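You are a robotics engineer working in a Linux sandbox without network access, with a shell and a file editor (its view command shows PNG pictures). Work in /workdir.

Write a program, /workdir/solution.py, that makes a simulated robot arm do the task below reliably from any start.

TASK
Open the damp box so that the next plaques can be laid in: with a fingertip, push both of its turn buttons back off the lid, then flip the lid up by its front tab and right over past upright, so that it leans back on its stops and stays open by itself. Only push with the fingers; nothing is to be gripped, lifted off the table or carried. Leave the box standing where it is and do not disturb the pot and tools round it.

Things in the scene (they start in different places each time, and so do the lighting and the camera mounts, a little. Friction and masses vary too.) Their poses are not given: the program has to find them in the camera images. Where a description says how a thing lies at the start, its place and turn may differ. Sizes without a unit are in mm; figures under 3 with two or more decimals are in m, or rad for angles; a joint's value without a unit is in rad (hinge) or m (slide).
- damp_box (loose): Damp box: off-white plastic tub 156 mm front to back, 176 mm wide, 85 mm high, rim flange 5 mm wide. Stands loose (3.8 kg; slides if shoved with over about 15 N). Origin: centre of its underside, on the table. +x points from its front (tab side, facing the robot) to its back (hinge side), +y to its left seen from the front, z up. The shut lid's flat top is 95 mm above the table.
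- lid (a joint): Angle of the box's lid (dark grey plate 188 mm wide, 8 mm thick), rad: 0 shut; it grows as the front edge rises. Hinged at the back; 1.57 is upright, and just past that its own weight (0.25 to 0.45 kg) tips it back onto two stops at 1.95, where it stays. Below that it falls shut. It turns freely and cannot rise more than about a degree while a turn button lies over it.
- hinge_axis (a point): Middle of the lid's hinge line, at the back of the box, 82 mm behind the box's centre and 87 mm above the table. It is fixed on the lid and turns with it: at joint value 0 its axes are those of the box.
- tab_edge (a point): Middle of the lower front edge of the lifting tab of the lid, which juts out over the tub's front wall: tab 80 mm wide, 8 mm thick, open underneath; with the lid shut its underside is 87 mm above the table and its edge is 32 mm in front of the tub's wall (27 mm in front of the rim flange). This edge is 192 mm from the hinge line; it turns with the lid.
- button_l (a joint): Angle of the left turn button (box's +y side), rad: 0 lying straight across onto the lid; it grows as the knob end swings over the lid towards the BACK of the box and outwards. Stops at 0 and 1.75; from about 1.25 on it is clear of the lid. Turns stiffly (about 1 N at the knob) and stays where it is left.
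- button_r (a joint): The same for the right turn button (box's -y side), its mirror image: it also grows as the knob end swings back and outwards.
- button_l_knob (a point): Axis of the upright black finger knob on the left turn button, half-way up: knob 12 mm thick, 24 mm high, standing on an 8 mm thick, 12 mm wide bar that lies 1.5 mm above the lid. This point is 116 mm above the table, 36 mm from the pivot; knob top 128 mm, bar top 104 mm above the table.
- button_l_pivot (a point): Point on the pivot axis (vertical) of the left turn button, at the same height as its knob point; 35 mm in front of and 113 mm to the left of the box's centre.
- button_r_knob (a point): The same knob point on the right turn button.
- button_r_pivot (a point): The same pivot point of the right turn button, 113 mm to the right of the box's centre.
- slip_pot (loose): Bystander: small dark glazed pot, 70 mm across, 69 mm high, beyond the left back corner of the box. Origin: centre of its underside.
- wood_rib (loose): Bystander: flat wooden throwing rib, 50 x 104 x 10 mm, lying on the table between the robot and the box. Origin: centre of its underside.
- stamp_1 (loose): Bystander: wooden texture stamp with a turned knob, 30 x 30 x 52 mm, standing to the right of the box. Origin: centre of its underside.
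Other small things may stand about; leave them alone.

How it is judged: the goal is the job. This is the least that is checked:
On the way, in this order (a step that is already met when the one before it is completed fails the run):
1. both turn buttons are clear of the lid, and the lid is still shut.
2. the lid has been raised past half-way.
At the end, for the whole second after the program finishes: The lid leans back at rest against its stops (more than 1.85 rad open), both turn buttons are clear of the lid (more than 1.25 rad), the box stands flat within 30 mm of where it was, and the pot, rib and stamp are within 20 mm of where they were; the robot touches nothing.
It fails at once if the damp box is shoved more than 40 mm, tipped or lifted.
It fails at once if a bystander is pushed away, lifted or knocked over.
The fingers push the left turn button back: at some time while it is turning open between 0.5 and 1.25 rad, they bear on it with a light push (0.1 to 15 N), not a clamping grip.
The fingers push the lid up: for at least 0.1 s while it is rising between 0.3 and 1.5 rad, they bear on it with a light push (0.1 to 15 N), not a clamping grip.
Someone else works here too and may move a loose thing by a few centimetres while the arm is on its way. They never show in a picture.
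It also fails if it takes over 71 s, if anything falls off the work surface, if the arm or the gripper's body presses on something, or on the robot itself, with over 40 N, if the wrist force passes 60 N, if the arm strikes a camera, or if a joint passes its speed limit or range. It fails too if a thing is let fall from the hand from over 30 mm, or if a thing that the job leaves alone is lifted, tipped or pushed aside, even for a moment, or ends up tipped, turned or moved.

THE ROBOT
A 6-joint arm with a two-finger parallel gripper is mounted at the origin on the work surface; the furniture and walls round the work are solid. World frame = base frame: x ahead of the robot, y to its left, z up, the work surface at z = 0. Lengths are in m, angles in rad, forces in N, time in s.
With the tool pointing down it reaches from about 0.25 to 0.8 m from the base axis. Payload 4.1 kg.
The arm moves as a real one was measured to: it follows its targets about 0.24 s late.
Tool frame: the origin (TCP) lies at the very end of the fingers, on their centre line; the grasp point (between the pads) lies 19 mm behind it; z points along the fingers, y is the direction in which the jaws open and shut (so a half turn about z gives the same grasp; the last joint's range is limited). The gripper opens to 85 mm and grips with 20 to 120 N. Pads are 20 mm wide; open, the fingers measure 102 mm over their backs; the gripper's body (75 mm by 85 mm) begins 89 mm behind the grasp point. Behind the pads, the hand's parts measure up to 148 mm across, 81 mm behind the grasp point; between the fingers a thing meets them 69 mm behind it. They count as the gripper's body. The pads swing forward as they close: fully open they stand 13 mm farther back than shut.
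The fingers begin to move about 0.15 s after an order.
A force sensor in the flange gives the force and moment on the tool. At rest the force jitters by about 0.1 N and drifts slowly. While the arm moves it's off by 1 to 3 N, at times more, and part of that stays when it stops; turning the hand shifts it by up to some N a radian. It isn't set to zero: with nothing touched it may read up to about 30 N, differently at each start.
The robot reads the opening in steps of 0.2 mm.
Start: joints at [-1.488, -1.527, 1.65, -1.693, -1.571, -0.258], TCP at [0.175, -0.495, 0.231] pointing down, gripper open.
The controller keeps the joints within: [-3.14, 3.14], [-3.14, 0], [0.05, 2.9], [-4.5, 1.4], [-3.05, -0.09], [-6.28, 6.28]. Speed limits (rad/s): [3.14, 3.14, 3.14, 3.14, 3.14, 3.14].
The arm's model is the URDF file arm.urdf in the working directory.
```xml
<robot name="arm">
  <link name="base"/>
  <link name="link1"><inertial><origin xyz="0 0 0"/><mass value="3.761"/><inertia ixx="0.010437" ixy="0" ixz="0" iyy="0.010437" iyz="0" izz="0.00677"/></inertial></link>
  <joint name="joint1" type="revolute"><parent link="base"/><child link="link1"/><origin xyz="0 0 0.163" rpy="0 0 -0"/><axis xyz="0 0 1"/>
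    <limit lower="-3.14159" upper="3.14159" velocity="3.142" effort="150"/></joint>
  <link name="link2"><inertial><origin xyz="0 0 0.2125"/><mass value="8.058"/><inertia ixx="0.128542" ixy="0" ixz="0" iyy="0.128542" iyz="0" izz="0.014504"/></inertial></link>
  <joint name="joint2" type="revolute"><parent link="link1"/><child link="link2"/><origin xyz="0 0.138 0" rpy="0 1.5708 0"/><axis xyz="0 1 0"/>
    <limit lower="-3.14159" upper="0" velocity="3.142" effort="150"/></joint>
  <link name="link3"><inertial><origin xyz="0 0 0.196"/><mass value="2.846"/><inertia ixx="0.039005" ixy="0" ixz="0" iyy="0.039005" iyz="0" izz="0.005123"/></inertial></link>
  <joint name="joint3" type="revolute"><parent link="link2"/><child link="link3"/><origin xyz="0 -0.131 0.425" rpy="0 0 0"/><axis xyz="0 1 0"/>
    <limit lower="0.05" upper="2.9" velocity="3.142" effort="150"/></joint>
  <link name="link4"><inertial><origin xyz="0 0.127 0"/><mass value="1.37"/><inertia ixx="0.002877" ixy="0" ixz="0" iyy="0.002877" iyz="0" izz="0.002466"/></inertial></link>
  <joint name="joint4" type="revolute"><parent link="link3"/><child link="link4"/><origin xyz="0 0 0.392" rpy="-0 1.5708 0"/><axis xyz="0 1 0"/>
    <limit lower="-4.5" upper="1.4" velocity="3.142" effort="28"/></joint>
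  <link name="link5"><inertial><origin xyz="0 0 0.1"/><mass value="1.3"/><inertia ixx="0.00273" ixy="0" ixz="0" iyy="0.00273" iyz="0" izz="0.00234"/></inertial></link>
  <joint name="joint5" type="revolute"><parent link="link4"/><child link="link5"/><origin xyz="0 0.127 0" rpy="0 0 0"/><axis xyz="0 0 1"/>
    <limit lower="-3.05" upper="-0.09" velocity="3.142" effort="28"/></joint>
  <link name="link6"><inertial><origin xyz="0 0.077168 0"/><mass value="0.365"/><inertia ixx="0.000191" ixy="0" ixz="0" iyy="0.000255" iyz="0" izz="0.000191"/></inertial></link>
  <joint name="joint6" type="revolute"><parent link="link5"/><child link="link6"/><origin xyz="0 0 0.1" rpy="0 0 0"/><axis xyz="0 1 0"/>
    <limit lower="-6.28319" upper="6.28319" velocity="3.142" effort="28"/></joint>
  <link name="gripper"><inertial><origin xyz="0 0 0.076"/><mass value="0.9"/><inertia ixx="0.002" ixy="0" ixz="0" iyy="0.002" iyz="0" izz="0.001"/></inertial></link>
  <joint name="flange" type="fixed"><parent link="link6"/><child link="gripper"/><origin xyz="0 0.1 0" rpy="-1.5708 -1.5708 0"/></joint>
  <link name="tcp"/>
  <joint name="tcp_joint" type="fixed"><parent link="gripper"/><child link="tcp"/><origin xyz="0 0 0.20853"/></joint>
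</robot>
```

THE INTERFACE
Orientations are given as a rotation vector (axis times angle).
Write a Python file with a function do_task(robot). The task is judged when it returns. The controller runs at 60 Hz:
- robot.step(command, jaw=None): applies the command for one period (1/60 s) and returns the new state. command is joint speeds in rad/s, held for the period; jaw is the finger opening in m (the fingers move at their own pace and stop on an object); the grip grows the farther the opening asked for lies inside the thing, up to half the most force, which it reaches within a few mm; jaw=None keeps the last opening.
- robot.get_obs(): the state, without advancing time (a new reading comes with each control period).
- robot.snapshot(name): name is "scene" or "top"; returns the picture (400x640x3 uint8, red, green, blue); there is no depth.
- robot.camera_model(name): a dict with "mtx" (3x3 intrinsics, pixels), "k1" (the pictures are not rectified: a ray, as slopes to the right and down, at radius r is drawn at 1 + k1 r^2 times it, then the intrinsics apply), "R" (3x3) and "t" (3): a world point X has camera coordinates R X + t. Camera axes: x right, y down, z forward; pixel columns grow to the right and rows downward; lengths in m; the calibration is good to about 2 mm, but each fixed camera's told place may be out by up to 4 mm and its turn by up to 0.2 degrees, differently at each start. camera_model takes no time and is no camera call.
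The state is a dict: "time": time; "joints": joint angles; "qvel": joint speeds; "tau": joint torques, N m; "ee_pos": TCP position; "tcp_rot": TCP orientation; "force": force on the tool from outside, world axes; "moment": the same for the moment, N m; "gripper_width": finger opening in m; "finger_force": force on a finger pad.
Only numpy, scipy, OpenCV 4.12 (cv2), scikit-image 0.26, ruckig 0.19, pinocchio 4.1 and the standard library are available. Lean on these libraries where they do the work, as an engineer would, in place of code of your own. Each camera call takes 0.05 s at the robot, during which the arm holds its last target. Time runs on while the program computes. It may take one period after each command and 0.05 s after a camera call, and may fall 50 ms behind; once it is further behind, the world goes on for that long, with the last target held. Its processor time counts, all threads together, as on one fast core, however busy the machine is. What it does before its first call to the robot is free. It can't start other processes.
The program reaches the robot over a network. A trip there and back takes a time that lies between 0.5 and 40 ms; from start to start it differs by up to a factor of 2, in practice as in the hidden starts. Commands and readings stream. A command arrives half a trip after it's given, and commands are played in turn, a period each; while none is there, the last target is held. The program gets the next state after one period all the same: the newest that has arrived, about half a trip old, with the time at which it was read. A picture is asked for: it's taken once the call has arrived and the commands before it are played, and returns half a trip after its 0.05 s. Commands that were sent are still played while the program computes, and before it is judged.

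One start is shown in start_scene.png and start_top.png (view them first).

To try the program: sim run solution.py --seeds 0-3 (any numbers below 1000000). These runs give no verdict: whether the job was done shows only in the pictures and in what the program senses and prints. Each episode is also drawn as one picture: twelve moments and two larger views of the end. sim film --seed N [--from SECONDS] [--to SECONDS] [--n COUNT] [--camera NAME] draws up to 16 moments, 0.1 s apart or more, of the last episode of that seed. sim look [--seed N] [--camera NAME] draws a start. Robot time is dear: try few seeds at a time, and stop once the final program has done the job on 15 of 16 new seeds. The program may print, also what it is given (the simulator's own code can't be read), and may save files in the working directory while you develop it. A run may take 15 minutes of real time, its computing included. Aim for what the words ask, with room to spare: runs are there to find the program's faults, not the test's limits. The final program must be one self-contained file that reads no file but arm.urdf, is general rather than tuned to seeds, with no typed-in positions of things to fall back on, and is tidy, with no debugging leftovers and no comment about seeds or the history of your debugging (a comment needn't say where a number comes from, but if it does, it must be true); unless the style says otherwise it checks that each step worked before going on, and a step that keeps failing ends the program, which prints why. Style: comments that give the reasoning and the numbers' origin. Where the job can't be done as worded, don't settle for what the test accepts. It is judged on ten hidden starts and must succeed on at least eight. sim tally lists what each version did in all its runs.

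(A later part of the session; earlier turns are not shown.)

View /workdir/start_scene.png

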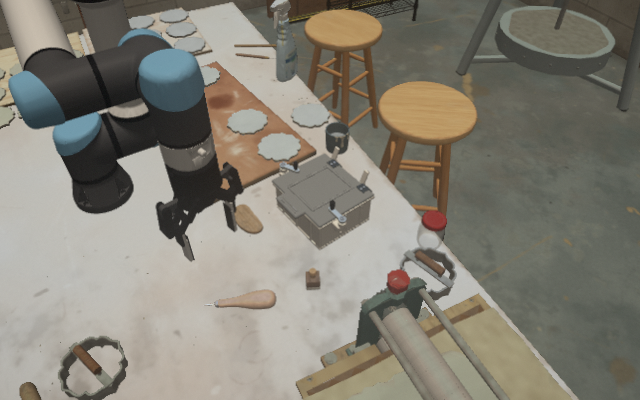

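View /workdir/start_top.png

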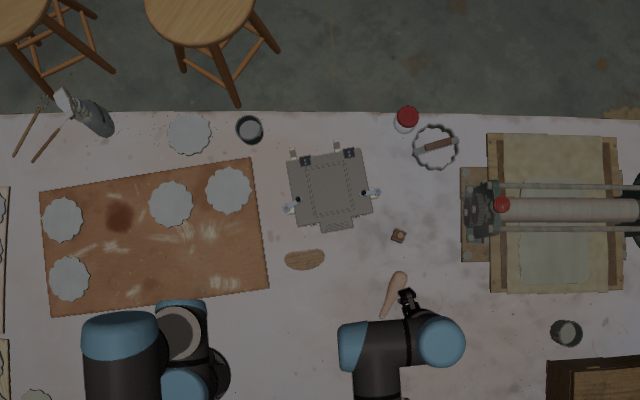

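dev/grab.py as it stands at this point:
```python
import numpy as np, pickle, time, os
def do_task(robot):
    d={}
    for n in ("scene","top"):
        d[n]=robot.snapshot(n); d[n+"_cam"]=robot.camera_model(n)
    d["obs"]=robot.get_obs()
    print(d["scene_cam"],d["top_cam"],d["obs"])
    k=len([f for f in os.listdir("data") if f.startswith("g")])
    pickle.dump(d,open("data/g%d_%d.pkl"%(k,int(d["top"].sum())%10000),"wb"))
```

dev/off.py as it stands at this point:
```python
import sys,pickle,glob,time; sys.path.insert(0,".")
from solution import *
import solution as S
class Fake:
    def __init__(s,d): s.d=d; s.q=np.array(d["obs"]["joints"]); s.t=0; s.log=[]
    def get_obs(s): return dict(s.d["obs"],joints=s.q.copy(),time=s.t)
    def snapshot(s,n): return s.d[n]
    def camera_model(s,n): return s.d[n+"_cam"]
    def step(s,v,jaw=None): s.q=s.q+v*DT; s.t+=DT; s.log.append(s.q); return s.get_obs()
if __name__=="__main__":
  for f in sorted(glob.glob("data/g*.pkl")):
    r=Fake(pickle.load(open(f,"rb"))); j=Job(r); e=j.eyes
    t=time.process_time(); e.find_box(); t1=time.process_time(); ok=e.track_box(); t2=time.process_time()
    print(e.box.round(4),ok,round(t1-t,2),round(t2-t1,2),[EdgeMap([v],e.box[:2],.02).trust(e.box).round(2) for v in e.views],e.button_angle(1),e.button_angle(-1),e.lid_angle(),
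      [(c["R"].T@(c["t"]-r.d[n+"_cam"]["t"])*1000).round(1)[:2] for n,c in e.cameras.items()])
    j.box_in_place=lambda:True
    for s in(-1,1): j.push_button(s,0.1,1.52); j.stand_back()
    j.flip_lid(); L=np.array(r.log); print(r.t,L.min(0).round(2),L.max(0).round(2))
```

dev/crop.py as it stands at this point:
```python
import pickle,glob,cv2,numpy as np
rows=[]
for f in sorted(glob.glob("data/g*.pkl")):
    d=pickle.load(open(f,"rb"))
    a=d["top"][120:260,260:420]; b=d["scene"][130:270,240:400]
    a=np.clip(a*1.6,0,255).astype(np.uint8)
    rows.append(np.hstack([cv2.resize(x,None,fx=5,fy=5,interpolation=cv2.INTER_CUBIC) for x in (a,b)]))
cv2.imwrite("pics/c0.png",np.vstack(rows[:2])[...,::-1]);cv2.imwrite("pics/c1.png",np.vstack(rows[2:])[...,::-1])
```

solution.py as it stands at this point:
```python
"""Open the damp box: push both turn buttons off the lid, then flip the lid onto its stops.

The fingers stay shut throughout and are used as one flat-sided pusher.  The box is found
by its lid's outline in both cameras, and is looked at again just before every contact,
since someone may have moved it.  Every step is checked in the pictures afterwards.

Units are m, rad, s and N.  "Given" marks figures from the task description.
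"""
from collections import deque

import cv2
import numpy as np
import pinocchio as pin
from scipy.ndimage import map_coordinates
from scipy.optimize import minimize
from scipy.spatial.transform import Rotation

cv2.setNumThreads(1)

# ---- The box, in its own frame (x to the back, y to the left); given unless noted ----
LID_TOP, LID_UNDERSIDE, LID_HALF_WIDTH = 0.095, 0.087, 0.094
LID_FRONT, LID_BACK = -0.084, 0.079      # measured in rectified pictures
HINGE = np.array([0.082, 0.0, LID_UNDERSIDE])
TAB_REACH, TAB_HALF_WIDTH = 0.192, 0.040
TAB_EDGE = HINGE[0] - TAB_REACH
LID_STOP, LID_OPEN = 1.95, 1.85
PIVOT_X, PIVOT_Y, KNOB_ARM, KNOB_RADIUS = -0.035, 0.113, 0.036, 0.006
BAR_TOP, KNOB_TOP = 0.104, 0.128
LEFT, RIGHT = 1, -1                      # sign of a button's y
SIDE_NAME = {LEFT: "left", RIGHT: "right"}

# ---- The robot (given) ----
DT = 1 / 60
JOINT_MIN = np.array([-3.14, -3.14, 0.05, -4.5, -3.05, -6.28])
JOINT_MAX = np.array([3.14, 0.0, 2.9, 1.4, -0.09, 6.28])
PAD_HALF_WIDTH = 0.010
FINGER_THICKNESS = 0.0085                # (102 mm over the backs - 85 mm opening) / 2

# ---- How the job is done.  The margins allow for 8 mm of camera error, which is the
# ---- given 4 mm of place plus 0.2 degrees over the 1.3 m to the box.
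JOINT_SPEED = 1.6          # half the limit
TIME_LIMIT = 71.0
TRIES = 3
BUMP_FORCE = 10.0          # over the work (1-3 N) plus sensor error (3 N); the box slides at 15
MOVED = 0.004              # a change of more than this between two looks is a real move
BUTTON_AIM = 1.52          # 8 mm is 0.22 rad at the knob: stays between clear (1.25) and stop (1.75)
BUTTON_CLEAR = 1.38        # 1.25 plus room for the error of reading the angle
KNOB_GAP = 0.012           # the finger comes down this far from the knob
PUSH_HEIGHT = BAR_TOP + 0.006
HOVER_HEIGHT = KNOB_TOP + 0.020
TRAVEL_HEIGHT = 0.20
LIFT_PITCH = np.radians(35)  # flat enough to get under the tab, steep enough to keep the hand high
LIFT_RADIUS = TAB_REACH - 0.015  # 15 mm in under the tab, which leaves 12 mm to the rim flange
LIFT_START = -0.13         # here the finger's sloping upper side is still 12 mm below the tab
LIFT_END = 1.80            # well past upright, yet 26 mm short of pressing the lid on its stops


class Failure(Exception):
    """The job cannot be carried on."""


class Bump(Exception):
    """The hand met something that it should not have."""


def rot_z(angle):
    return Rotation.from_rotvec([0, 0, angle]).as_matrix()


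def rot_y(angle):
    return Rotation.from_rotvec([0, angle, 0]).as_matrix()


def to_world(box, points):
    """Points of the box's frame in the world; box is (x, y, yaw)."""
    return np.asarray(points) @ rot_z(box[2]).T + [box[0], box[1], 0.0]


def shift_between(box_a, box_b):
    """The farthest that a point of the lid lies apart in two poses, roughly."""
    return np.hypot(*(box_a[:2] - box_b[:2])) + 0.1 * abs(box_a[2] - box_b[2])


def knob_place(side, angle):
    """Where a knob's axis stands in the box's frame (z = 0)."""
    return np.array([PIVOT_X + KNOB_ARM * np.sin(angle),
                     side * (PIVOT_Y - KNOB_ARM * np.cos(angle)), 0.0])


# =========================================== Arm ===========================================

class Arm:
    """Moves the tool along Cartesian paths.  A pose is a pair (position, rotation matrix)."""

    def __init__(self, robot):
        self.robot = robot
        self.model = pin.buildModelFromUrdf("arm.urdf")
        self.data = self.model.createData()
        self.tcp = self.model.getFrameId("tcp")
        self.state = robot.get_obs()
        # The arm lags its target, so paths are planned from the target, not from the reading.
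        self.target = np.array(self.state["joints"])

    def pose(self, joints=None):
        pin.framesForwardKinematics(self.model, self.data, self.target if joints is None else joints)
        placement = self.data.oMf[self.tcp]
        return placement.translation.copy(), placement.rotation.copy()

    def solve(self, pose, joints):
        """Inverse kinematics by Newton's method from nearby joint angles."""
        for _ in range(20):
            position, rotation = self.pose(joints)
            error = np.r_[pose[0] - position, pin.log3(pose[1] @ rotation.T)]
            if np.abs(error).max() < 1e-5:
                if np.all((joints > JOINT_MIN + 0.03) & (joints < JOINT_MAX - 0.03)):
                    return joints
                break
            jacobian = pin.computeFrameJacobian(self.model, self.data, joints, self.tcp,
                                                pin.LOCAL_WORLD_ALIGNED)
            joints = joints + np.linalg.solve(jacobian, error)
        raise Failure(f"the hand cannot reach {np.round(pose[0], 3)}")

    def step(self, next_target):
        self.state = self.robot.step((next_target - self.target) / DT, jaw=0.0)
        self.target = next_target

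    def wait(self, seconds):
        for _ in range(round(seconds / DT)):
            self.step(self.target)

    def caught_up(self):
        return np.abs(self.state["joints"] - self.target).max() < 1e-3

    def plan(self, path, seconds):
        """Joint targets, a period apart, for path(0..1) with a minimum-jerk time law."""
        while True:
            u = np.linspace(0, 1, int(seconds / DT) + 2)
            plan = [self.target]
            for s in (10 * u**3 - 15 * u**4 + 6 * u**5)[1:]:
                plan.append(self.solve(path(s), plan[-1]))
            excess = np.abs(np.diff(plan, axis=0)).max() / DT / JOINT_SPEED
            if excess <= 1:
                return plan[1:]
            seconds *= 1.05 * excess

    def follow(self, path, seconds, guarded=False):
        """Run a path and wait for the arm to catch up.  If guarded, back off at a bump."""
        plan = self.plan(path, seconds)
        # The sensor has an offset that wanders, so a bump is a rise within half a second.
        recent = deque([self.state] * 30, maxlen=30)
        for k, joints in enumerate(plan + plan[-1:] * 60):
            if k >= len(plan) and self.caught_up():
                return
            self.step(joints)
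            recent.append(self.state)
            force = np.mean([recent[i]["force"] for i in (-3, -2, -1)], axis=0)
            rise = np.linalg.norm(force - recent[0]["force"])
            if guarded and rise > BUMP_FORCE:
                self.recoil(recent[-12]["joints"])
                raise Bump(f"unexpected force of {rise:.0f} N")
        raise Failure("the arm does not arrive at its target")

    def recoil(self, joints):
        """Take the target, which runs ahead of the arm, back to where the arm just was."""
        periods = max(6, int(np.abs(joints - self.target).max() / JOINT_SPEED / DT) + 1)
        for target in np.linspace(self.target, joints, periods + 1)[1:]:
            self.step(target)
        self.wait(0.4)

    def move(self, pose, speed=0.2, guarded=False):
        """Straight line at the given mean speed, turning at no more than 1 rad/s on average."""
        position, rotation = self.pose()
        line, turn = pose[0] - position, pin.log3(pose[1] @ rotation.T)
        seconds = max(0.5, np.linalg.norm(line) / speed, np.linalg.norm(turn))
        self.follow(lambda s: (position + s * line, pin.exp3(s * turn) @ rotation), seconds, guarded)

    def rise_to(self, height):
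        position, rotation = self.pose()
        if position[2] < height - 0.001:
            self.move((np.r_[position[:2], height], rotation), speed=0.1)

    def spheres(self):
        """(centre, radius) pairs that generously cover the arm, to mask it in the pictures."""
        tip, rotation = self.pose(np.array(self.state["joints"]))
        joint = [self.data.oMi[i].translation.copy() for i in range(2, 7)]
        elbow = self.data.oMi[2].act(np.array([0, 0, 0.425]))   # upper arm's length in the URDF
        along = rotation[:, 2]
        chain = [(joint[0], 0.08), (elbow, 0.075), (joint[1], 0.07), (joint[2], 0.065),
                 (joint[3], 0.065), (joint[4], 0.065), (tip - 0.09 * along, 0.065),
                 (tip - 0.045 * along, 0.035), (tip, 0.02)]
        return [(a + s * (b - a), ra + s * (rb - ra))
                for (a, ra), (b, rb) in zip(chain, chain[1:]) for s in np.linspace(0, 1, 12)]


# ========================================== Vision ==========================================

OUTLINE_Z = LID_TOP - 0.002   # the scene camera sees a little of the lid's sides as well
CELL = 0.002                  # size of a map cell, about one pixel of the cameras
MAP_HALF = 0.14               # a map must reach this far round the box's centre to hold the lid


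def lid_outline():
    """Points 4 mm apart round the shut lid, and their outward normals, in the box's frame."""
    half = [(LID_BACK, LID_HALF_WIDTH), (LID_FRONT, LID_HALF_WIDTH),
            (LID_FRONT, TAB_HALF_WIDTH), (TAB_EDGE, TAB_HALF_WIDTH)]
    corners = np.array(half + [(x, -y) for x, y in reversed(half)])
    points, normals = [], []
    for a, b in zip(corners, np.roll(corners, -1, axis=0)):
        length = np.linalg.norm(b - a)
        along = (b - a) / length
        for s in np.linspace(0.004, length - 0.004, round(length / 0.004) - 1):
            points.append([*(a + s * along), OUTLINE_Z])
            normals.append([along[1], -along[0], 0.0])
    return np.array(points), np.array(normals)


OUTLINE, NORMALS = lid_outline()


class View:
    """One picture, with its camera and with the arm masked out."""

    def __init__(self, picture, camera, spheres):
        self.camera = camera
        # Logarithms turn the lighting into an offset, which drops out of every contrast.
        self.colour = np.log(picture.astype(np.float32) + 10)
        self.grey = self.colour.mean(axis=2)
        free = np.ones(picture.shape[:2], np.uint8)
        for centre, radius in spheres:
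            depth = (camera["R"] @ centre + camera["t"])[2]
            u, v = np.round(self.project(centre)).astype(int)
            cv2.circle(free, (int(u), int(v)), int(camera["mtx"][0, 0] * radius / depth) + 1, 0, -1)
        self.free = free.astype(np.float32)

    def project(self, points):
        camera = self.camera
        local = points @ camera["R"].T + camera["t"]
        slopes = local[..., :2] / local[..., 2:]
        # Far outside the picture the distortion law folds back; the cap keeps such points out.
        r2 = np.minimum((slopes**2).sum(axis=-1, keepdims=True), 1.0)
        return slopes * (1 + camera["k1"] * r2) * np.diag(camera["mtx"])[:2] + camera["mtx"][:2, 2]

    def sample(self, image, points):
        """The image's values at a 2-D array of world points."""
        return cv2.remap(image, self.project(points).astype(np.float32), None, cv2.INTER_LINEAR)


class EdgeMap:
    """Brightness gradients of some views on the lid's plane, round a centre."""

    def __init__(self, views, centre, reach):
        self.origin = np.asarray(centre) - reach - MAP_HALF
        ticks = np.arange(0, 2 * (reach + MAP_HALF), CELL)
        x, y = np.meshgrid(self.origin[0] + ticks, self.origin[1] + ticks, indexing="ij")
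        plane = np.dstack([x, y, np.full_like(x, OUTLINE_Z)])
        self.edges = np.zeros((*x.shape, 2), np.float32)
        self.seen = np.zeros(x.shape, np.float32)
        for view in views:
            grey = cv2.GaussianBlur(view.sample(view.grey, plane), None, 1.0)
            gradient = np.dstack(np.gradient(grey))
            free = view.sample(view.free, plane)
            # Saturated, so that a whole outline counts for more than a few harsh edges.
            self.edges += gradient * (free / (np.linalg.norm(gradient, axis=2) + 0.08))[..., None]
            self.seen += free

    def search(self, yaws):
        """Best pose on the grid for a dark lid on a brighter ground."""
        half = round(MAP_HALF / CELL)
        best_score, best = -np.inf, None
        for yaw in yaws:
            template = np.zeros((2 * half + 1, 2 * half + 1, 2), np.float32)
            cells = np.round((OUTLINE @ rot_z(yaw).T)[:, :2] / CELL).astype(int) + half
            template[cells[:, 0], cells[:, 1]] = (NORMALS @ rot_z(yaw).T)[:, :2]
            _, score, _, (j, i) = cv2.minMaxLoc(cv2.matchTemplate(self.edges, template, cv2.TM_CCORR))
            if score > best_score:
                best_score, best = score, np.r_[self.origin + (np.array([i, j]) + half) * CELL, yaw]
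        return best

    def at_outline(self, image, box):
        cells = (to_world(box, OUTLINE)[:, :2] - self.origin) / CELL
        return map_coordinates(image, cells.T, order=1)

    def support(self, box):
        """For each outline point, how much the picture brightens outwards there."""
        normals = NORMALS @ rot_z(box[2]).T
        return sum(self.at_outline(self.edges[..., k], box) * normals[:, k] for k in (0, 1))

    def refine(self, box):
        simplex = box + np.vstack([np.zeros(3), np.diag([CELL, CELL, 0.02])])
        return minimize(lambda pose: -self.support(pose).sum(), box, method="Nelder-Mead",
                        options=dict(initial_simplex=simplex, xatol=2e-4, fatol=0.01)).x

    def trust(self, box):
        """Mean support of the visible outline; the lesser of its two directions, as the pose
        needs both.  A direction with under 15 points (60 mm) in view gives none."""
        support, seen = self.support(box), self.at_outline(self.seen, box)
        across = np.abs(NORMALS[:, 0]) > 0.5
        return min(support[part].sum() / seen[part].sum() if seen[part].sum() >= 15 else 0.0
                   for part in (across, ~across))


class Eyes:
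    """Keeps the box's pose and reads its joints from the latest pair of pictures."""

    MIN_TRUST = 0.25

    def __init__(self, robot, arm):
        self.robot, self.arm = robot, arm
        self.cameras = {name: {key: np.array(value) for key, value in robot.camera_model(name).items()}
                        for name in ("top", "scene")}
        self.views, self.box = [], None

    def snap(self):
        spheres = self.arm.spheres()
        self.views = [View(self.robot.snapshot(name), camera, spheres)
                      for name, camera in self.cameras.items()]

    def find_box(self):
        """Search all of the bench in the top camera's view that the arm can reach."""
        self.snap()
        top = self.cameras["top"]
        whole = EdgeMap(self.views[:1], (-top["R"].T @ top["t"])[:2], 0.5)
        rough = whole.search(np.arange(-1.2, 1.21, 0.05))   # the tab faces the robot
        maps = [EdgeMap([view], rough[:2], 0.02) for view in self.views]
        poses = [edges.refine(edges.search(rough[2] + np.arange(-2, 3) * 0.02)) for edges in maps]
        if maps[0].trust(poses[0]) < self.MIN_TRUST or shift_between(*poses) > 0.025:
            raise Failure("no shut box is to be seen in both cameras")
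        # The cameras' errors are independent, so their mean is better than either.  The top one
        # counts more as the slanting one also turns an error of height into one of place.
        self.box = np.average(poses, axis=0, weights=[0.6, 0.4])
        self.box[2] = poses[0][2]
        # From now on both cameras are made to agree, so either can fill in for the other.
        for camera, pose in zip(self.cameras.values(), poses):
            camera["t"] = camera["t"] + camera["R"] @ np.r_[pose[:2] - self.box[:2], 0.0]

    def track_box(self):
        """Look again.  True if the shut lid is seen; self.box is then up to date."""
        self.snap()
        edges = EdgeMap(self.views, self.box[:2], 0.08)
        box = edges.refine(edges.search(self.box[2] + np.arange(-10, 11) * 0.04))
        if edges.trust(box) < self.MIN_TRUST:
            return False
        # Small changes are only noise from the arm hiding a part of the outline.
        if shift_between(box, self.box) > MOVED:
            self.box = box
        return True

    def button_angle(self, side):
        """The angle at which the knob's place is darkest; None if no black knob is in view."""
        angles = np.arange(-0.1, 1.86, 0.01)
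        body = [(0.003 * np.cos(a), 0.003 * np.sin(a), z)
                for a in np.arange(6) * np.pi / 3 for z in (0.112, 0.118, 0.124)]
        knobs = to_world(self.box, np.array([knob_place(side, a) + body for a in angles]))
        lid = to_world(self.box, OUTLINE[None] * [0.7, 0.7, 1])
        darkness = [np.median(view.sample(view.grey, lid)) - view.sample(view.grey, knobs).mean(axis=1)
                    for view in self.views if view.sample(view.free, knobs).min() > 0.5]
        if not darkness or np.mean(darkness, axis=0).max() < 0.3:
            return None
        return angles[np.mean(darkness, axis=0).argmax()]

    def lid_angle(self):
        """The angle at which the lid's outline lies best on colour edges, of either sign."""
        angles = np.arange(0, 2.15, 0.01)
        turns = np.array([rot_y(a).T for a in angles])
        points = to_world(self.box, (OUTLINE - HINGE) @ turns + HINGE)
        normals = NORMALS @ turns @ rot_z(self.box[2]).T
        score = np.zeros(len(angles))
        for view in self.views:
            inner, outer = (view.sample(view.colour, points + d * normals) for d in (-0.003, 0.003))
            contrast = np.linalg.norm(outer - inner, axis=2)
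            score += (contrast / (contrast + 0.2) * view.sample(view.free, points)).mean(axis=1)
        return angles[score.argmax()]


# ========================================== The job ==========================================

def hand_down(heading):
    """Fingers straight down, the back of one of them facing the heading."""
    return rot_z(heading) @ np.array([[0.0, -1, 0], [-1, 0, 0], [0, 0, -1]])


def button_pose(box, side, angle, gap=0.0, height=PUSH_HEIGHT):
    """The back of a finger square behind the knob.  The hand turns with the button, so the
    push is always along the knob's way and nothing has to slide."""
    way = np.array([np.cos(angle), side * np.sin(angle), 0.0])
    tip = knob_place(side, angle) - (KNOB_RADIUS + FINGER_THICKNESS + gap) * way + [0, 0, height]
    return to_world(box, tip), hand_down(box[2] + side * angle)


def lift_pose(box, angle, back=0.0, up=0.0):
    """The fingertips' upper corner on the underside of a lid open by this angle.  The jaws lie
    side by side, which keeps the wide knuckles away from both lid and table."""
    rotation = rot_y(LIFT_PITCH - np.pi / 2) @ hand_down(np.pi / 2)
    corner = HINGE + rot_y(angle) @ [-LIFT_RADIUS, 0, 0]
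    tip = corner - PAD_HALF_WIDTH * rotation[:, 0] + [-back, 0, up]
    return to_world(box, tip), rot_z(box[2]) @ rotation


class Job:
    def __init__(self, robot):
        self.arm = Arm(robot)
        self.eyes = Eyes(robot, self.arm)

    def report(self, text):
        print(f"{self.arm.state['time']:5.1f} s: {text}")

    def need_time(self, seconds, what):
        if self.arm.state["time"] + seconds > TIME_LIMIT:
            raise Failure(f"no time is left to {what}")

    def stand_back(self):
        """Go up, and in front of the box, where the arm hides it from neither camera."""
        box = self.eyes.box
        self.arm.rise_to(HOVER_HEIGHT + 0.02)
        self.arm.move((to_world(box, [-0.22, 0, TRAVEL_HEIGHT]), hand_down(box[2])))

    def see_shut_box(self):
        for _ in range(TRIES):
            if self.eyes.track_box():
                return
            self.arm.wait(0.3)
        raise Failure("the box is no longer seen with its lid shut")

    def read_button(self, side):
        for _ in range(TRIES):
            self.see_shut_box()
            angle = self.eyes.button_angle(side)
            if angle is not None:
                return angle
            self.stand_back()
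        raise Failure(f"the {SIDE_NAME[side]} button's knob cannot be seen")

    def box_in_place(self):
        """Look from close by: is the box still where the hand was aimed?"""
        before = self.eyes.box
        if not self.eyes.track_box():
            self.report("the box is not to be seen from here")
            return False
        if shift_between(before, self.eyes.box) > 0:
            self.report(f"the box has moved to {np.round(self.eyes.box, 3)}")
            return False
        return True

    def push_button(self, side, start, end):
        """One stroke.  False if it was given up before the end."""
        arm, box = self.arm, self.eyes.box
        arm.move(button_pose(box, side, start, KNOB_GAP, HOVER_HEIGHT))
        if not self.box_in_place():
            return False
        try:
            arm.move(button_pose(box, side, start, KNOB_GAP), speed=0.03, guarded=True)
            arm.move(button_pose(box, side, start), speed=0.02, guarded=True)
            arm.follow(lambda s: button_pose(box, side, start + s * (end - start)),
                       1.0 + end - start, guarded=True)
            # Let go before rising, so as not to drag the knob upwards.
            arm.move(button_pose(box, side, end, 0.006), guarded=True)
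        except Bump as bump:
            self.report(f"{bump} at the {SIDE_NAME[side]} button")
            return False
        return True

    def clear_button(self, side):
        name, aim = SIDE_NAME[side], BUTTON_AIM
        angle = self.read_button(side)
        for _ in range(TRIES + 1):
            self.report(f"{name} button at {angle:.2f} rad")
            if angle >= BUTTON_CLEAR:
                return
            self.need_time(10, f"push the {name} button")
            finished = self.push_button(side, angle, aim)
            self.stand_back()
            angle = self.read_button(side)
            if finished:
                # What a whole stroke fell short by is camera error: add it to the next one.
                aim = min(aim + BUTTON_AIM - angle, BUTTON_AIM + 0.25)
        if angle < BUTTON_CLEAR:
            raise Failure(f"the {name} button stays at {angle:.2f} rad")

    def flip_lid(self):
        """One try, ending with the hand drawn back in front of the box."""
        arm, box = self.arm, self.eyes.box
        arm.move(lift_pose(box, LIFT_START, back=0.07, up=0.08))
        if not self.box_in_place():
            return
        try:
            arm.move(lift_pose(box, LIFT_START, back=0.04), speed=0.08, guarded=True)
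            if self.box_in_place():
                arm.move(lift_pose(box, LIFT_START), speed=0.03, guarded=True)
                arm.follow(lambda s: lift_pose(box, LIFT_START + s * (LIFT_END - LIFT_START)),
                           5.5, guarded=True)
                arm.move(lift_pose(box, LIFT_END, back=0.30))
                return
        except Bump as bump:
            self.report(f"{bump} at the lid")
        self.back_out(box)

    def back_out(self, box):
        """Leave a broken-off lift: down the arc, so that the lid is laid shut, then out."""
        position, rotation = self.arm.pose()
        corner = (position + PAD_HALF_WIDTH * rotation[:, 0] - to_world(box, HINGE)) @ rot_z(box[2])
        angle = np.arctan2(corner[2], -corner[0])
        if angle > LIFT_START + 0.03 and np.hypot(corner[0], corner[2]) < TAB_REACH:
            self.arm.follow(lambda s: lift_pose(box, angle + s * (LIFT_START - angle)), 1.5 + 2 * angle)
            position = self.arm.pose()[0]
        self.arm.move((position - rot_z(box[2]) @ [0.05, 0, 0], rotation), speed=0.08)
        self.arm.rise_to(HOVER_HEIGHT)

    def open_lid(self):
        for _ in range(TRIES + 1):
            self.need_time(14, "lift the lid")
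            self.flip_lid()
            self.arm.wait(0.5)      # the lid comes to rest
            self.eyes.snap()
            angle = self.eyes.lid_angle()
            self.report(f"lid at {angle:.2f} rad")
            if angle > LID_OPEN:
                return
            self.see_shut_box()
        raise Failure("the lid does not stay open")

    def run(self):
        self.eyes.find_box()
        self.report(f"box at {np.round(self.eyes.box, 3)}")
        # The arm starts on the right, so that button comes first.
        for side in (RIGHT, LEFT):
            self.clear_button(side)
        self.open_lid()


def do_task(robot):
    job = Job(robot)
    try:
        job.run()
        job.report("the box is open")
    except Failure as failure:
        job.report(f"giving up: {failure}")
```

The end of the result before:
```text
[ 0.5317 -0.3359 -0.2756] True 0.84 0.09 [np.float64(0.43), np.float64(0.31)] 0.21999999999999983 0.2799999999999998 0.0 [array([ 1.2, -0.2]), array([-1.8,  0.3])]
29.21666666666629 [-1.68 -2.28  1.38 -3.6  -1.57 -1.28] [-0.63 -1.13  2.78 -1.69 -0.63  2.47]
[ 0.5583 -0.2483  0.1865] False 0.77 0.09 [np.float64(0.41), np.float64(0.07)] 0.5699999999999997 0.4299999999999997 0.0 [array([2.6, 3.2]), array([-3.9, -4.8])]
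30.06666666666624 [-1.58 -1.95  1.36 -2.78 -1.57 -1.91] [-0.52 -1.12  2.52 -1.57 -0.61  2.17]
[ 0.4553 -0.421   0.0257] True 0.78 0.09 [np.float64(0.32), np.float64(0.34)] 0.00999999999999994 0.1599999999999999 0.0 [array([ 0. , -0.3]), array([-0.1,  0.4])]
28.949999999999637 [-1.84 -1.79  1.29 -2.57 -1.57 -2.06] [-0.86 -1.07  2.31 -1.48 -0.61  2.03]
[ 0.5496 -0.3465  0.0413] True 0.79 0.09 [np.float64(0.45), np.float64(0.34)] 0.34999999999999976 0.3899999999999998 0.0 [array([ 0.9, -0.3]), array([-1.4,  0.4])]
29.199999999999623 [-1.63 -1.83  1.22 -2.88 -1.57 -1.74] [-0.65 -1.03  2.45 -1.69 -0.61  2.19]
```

```bash
cd /workdir; sed -i '/print(/d' dev/grab.py; sim run dev/grab.py --seeds 4-13 | grep -c ran
python - <<'E'
s=open("solution.py").read()
def rep(a,b):
    global s
    assert s.count(a)==1,a
    s=s.replace(a,b)
rep("OUTLINE_Z = LID_TOP - 0.002   # the scene camera sees a little of the lid's sides as well\n","")
s=s.replace("OUTLINE_Z","LID_TOP")
rep("OUTLINE, NORMALS = lid_outline()\n","""OUTLINE, NORMALS = lid_outline()
LID_FACE = np.array([[(x, y, LID_TOP) for x in np.linspace(-0.06, 0.05, 12)
                      for y in np.linspace(-0.06, 0.06, 13)]])
""")
rep('''None, cv2.INTER_LINEAR)

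''','''None, cv2.INTER_LINEAR)

    def lid_colour(self, box):
        """Median colour of the lid's face, which a move of a few cm does not spoil; None if hidden."""
        face = to_world(box, LID_FACE)
        free = self.sample(self.free, face) > 0.5
        return np.median(self.sample(self.colour, face)[free], axis=0) if free.sum() >= 10 else None

''')
rep('''    """Brightness gradients of some views on the lid's plane, round a centre."""

    def __init__(self, views, centre, reach):
''','''    """Edges that lead out of the lid, from some views drawn onto the lid's plane round a centre.

    Without a rough pose (near) the lid is just taken to be darker than its ground.  That holds
    from above, but the scene camera also sees it against the floor and the dark pot; so once
    the lid's colour can be sampled, the edges are those of the distance from that colour.
    """

    def __init__(self, views, centre, reach, near=None):
''')
rep('''            grey = cv2.GaussianBlur(view.sample(view.grey, plane), None, 1.0)
            gradient = np.dstack(np.gradient(grey))
''','''            if near is None:
                unlike = view.sample(view.grey, plane)
            elif (colour := view.lid_colour(near)) is not None:
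                # Capped at 0.35, so that edges between two things that are not the lid vanish.
                distance = np.linalg.norm(view.sample(view.colour, plane) - colour, axis=2)
                unlike = np.minimum(distance, 0.35) / 0.35
            else:
                continue
            gradient = np.dstack(np.gradient(cv2.GaussianBlur(unlike, None, 1.0)))
''')
rep("Best pose on the grid for a dark lid on a brighter ground.","The pose on the grid whose outline has the most support.")
rep("how much the picture brightens outwards there","the strength of the outward edge there")
rep("EdgeMap([view], rough[:2], 0.02)","EdgeMap([view], rough[:2], 0.02, rough)")
rep("EdgeMap(self.views, self.box[:2], 0.08)","EdgeMap(self.views, self.box[:2], 0.08, self.box)")
rep('''        lid = to_world(self.box, OUTLINE[None] * [0.7, 0.7, 1])
''','''        lid = to_world(self.box, LID_FACE)
''')
open("solution.py","w").write(s)
E
cat > dev/vis.py <<'E'
import sys; sys.path.insert(0,"dev")
from off import *
def overlay(e,raws,ang=0,btn=None):
    out=[]
    for v,im in zip(e.views,raws):
        c=v.project(to_world(e.box,[0,0,.11])); x0,y0=int(c[0])-70,int(c[1])-65
        im=np.clip(im*1.4,0,255).astype(np.uint8); im[v.free<.5]=im[v.free<.5]//2+np.uint8([0,0,60])
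        im=cv2.resize(im[y0:y0+130,x0:x0+140],None,fx=3,fy=3,interpolation=cv2.INTER_CUBIC)
        P=[(p,(255,0,0)) for p in to_world(e.box,(OUTLINE-HINGE)@rot_y(ang).T+HINGE)]
        for s,a in (btn or {}).items():
            if a is not None: P.append((to_world(e.box,knob_place(s,a)+[0,0,.118]),(0,255,0)))
        for p,col in P:
            u=(v.project(p)-[x0,y0]+.5)*3-.5; cv2.circle(im,tuple(np.round(u).astype(int).tolist()),1,col,-1)
        out.append(im)
    return np.hstack(out)
if __name__=="__main__":
  ims=[]
  for f in sorted(glob.glob("data/g*.pkl"),key=lambda f:int(f[6:].split("_")[0])):
    r=Fake(pickle.load(open(f,"rb"))); j=Job(r); e=j.eyes
    e.find_box(); ok=e.track_box(); b={s:e.button_angle(s) for s in(1,-1)}
    print(e.box.round(4),ok,[float(EdgeMap([v],e.box[:2],.02,e.box).trust(e.box).round(2)) for v in e.views],np.round(list(b.values()),2),e.lid_angle(),
      (np.array([(c["R"].T@(c["t"]-r.d[n+"_cam"]["t"])*1000)[:2] for n,c in e.cameras.items()]).T@[1,-1]).round(1))
    ims.append(overlay(e,[r.d["top"],r.d["scene"]],0,b))
  cv2.imwrite("pics/c0.png",np.vstack([np.hstack(ims[i:i+2]) for i in range(0,8,2)])[...,::-1])
E
python dev/vis.py
```

View /workdir/pics/c0.png

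```text
10
[ 0.5318 -0.3351 -0.2734] True [0.58, 0.51] [0.26 0.3 ] 0.0 [ 6.1 -4. ]
[ 0.5656 -0.2476  0.1887] True [0.58, 0.37] [0.08 0.12] 0.01 [-5.4  7.4]
[ 0.4539 -0.4231  0.0213] True [0.51, 0.49] [0.01 0.16] 0.03 [1.8 5.2]
[ 0.5509 -0.3461  0.0365] True [0.59, 0.49] [0.34 0.39] 0.01 [ 3.9 -2.5]
[ 0.4548 -0.314  -0.0304] True [0.43, 0.55] [0.07 0.21] 0.01 [ 0.4 -1.4]
[ 0.5231 -0.2739  0.1329] True [0.5, 0.46] [0.07 0.31] 0.0 [-1.4  3.1]
[ 0.5341 -0.3514 -0.1944] True [0.51, 0.59] [0.41 0.26] 0.01 [-1.2 -6.9]
[ 0.5354 -0.2958  0.0717] True [0.52, 0.43] [0.23 0.12] 0.03 [1.3 4.7]
[ 0.4731 -0.3102 -0.2862] True [0.43, 0.54] [0.35 0.14] 0.01 [-1.7  2.6]
Traceback (most recent call last):
  File "/workdir/dev/vis.py", line 20, in <module>
    e.find_box(); ok=e.track_box(); b={s:e.button_angle(s) for s in(1,-1)}
    ~~~~~~~~~~^^
  File "/workdir/solution.py", line 346, in find_box
    raise Failure("no shut box is to be seen in both cameras")
solution.Failure: no shut box is to be seen in both cameras
```

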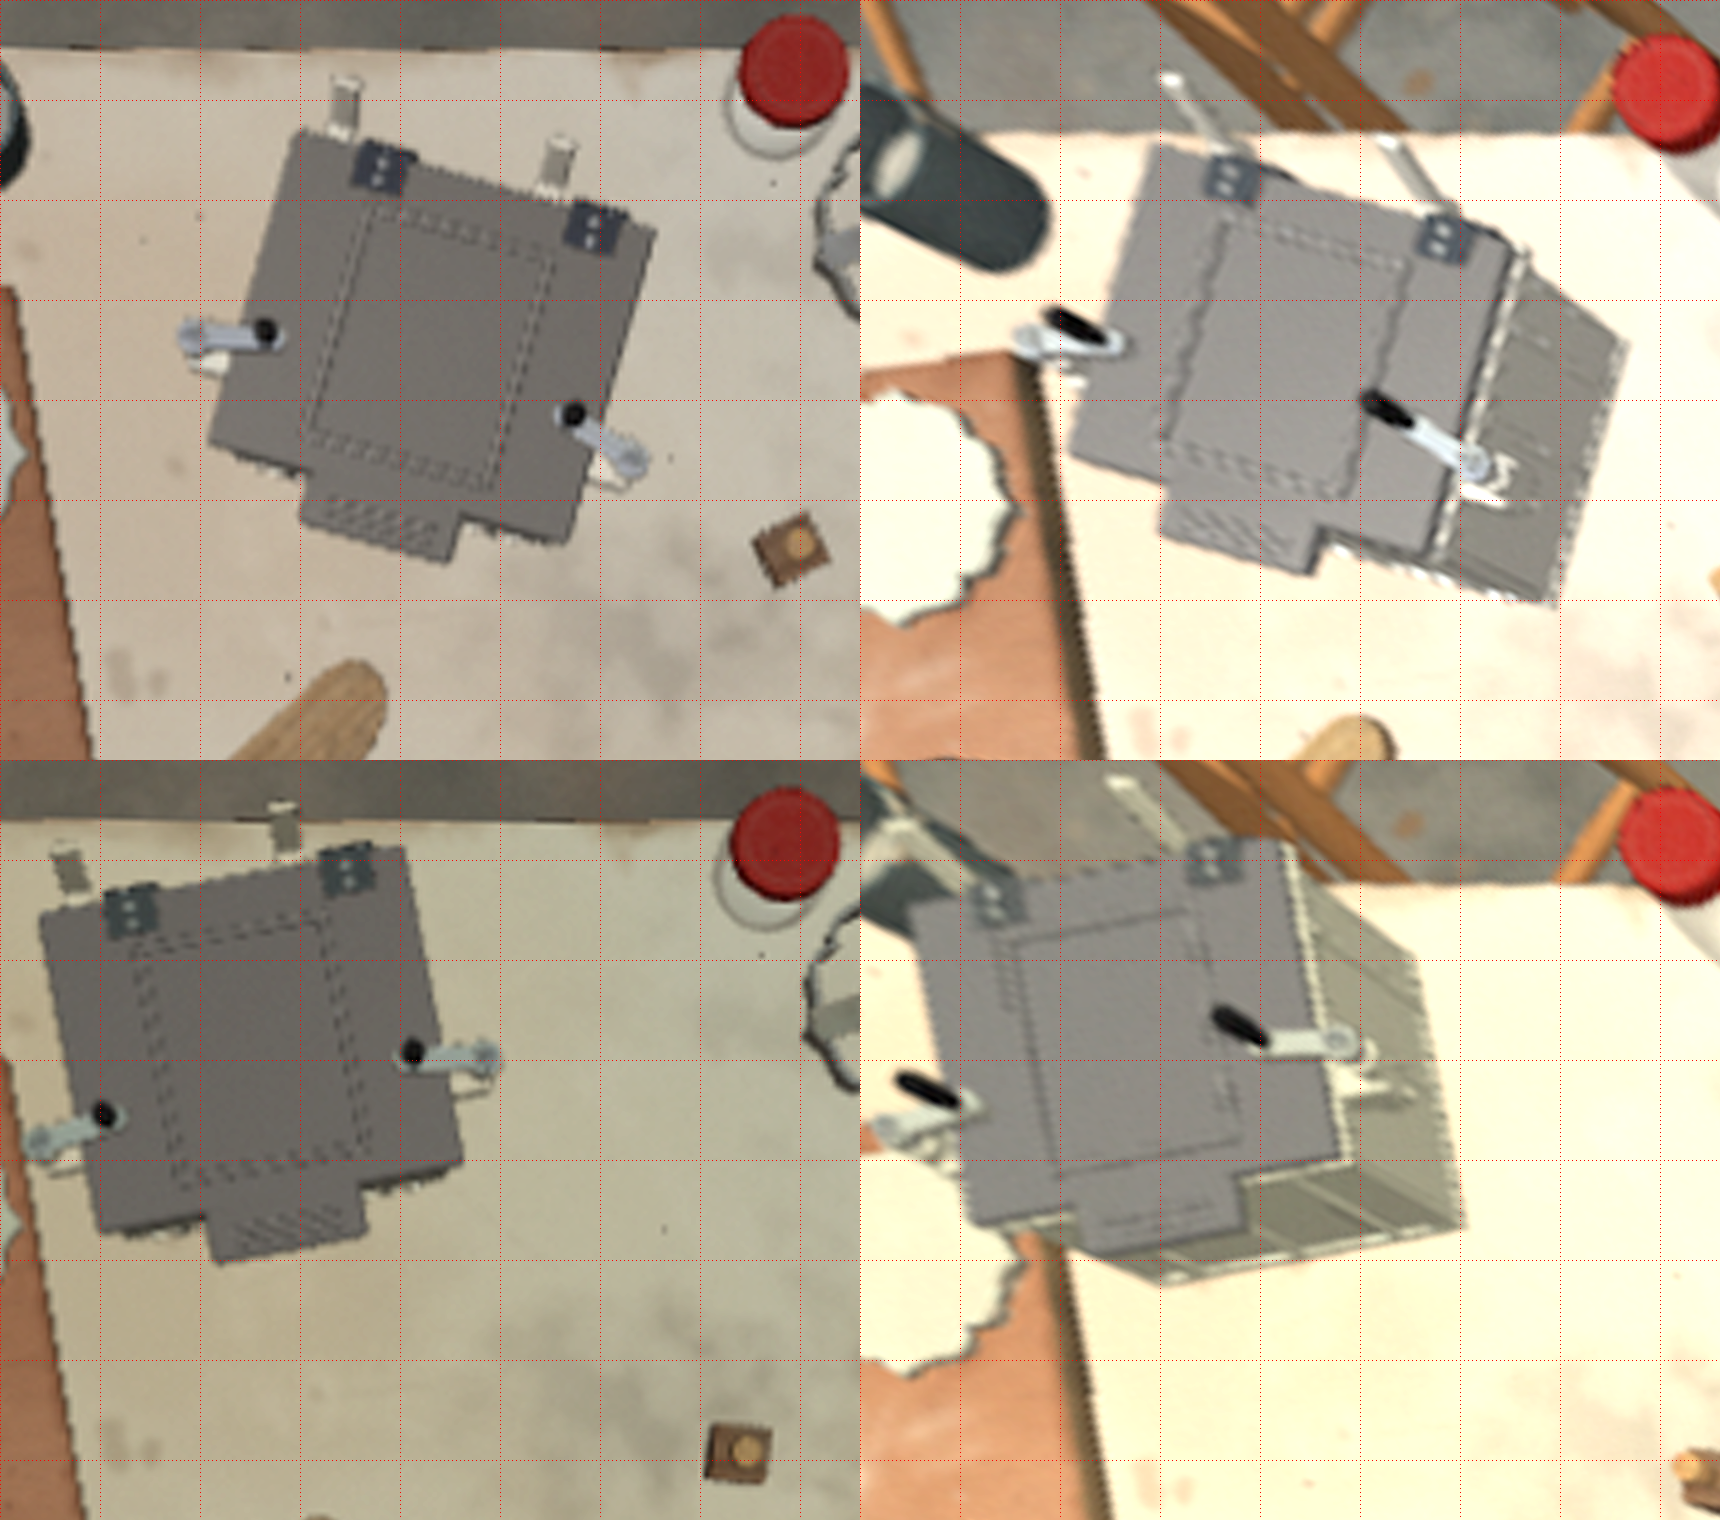

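```bash
cd /workdir; cat > dev/d.py <<'E'
import sys; sys.path.insert(0,"dev")
from off import *
ims=[]
for k in (9,10,11,12,13):
    d=pickle.load(open(glob.glob(f"data/g{k}_*")[0],"rb")); r=Fake(d); e=Job(r).eyes; e.snap()
    top=e.cameras["top"]; w=EdgeMap(e.views[:1],(-top["R"].T@top["t"])[:2],.5); ro=w.search(np.arange(-1.2,1.21,.05)); print(ro,w.trust(ro))
    for v in e.views:
        m=EdgeMap([v],ro[:2],.02,ro); p=m.refine(m.search(ro[2]+np.arange(-2,3)*.02)); print("  ",p,m.trust(p))
    ims.append(np.hstack([d["top"],d["scene"]]))
cv2.imwrite("pics/c0.png",np.vstack(ims[:3])[...,::-1])
E
python dev/d.py
```

View /workdir/pics/c0.png

```text
[ 0.46449095 -0.04896497  0.15      ] 0.2538352429094572
   [ 0.44410347 -0.0282366   0.04286109] 0.10683900374505219
   [ 0.44579549 -0.0669362   0.14621495] 0.09188660029324298
[ 0.45672607 -0.37982672 -0.1       ] 0.42672711401978997
   [ 0.45518079 -0.38079743 -0.11044905] 0.6234683798483811
   [ 0.45685973 -0.38109944 -0.10888691] 0.5694978055146452
[ 0.49427457 -0.30273379 -0.45      ] 0.560725458194701
   [ 0.49342023 -0.30229436 -0.44243256] 0.6348894128392184
   [ 0.49195512 -0.3079367  -0.44143954] 0.5821944292373264
[ 0.42245813 -0.3437665  -0.2       ] 0.4288541794596499
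   [ 0.42242753 -0.34420951 -0.22068349] 0.6087593302860975
   [ 0.42057589 -0.35517027 -0.21651176] 0.4423879014273339
[ 0.55102785 -0.27876855 -0.6       ] 0.3844790360437867
   [ 0.55016401 -0.27862271 -0.57882673] 0.6377949972166929
   [ 0.54254354 -0.28357624 -0.57603387] 0.5976169267865199
```

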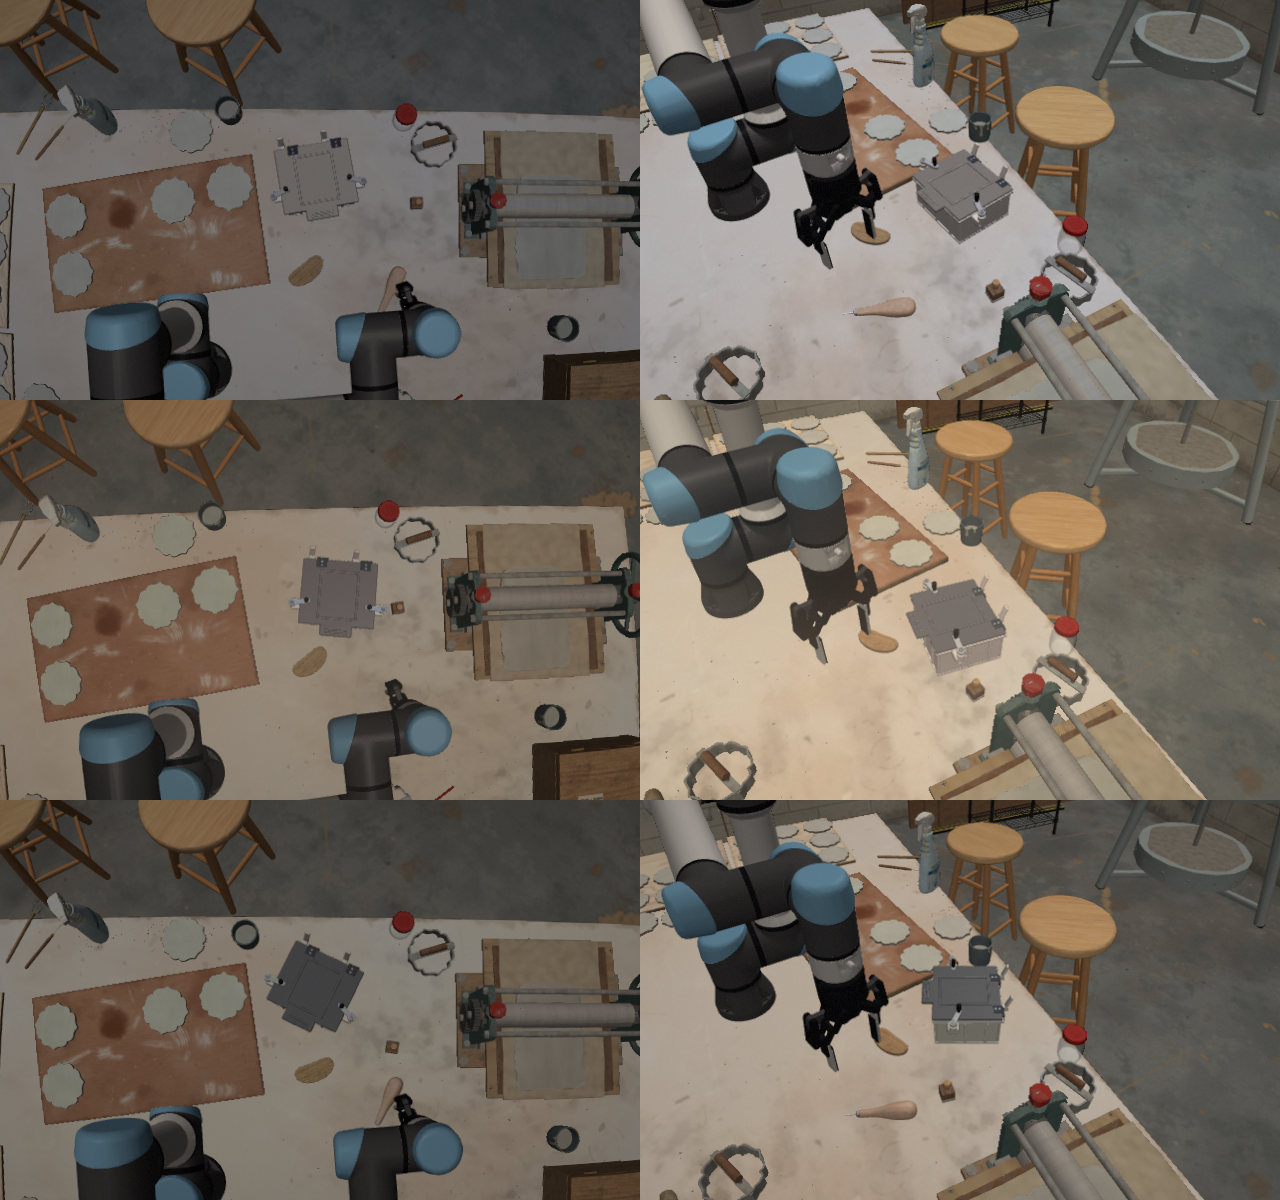

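```bash
cd /workdir; cat > dev/d.py <<'E'
import sys; sys.path.insert(0,"dev")
from off import *
ims=[]
for k,b in ((9,(.53,-.30,.15)),(4,(.455,-.314,-.03)),(12,(.422,-.344,-.22))):
    d=pickle.load(open(glob.glob(f"data/g{k}_*")[0],"rb")); r=Fake(d); e=Job(r).eyes; e.snap()
    x,y=np.meshgrid(.14-np.arange(560)*.0005,.15-np.arange(600)*.0005,indexing="ij")
    P=to_world(np.array(b),np.dstack([x,y,0*x+.095]))
    ims.append(np.hstack([np.clip(v.sample(d[n],P)*1.4,0,255).astype(np.uint8) for v,n in zip(e.views,("top","scene"))]))
cv2.imwrite("pics/c0.png",np.vstack(ims[:3])[...,::-1])
E
python dev/d.py
```

View /workdir/pics/c0.png

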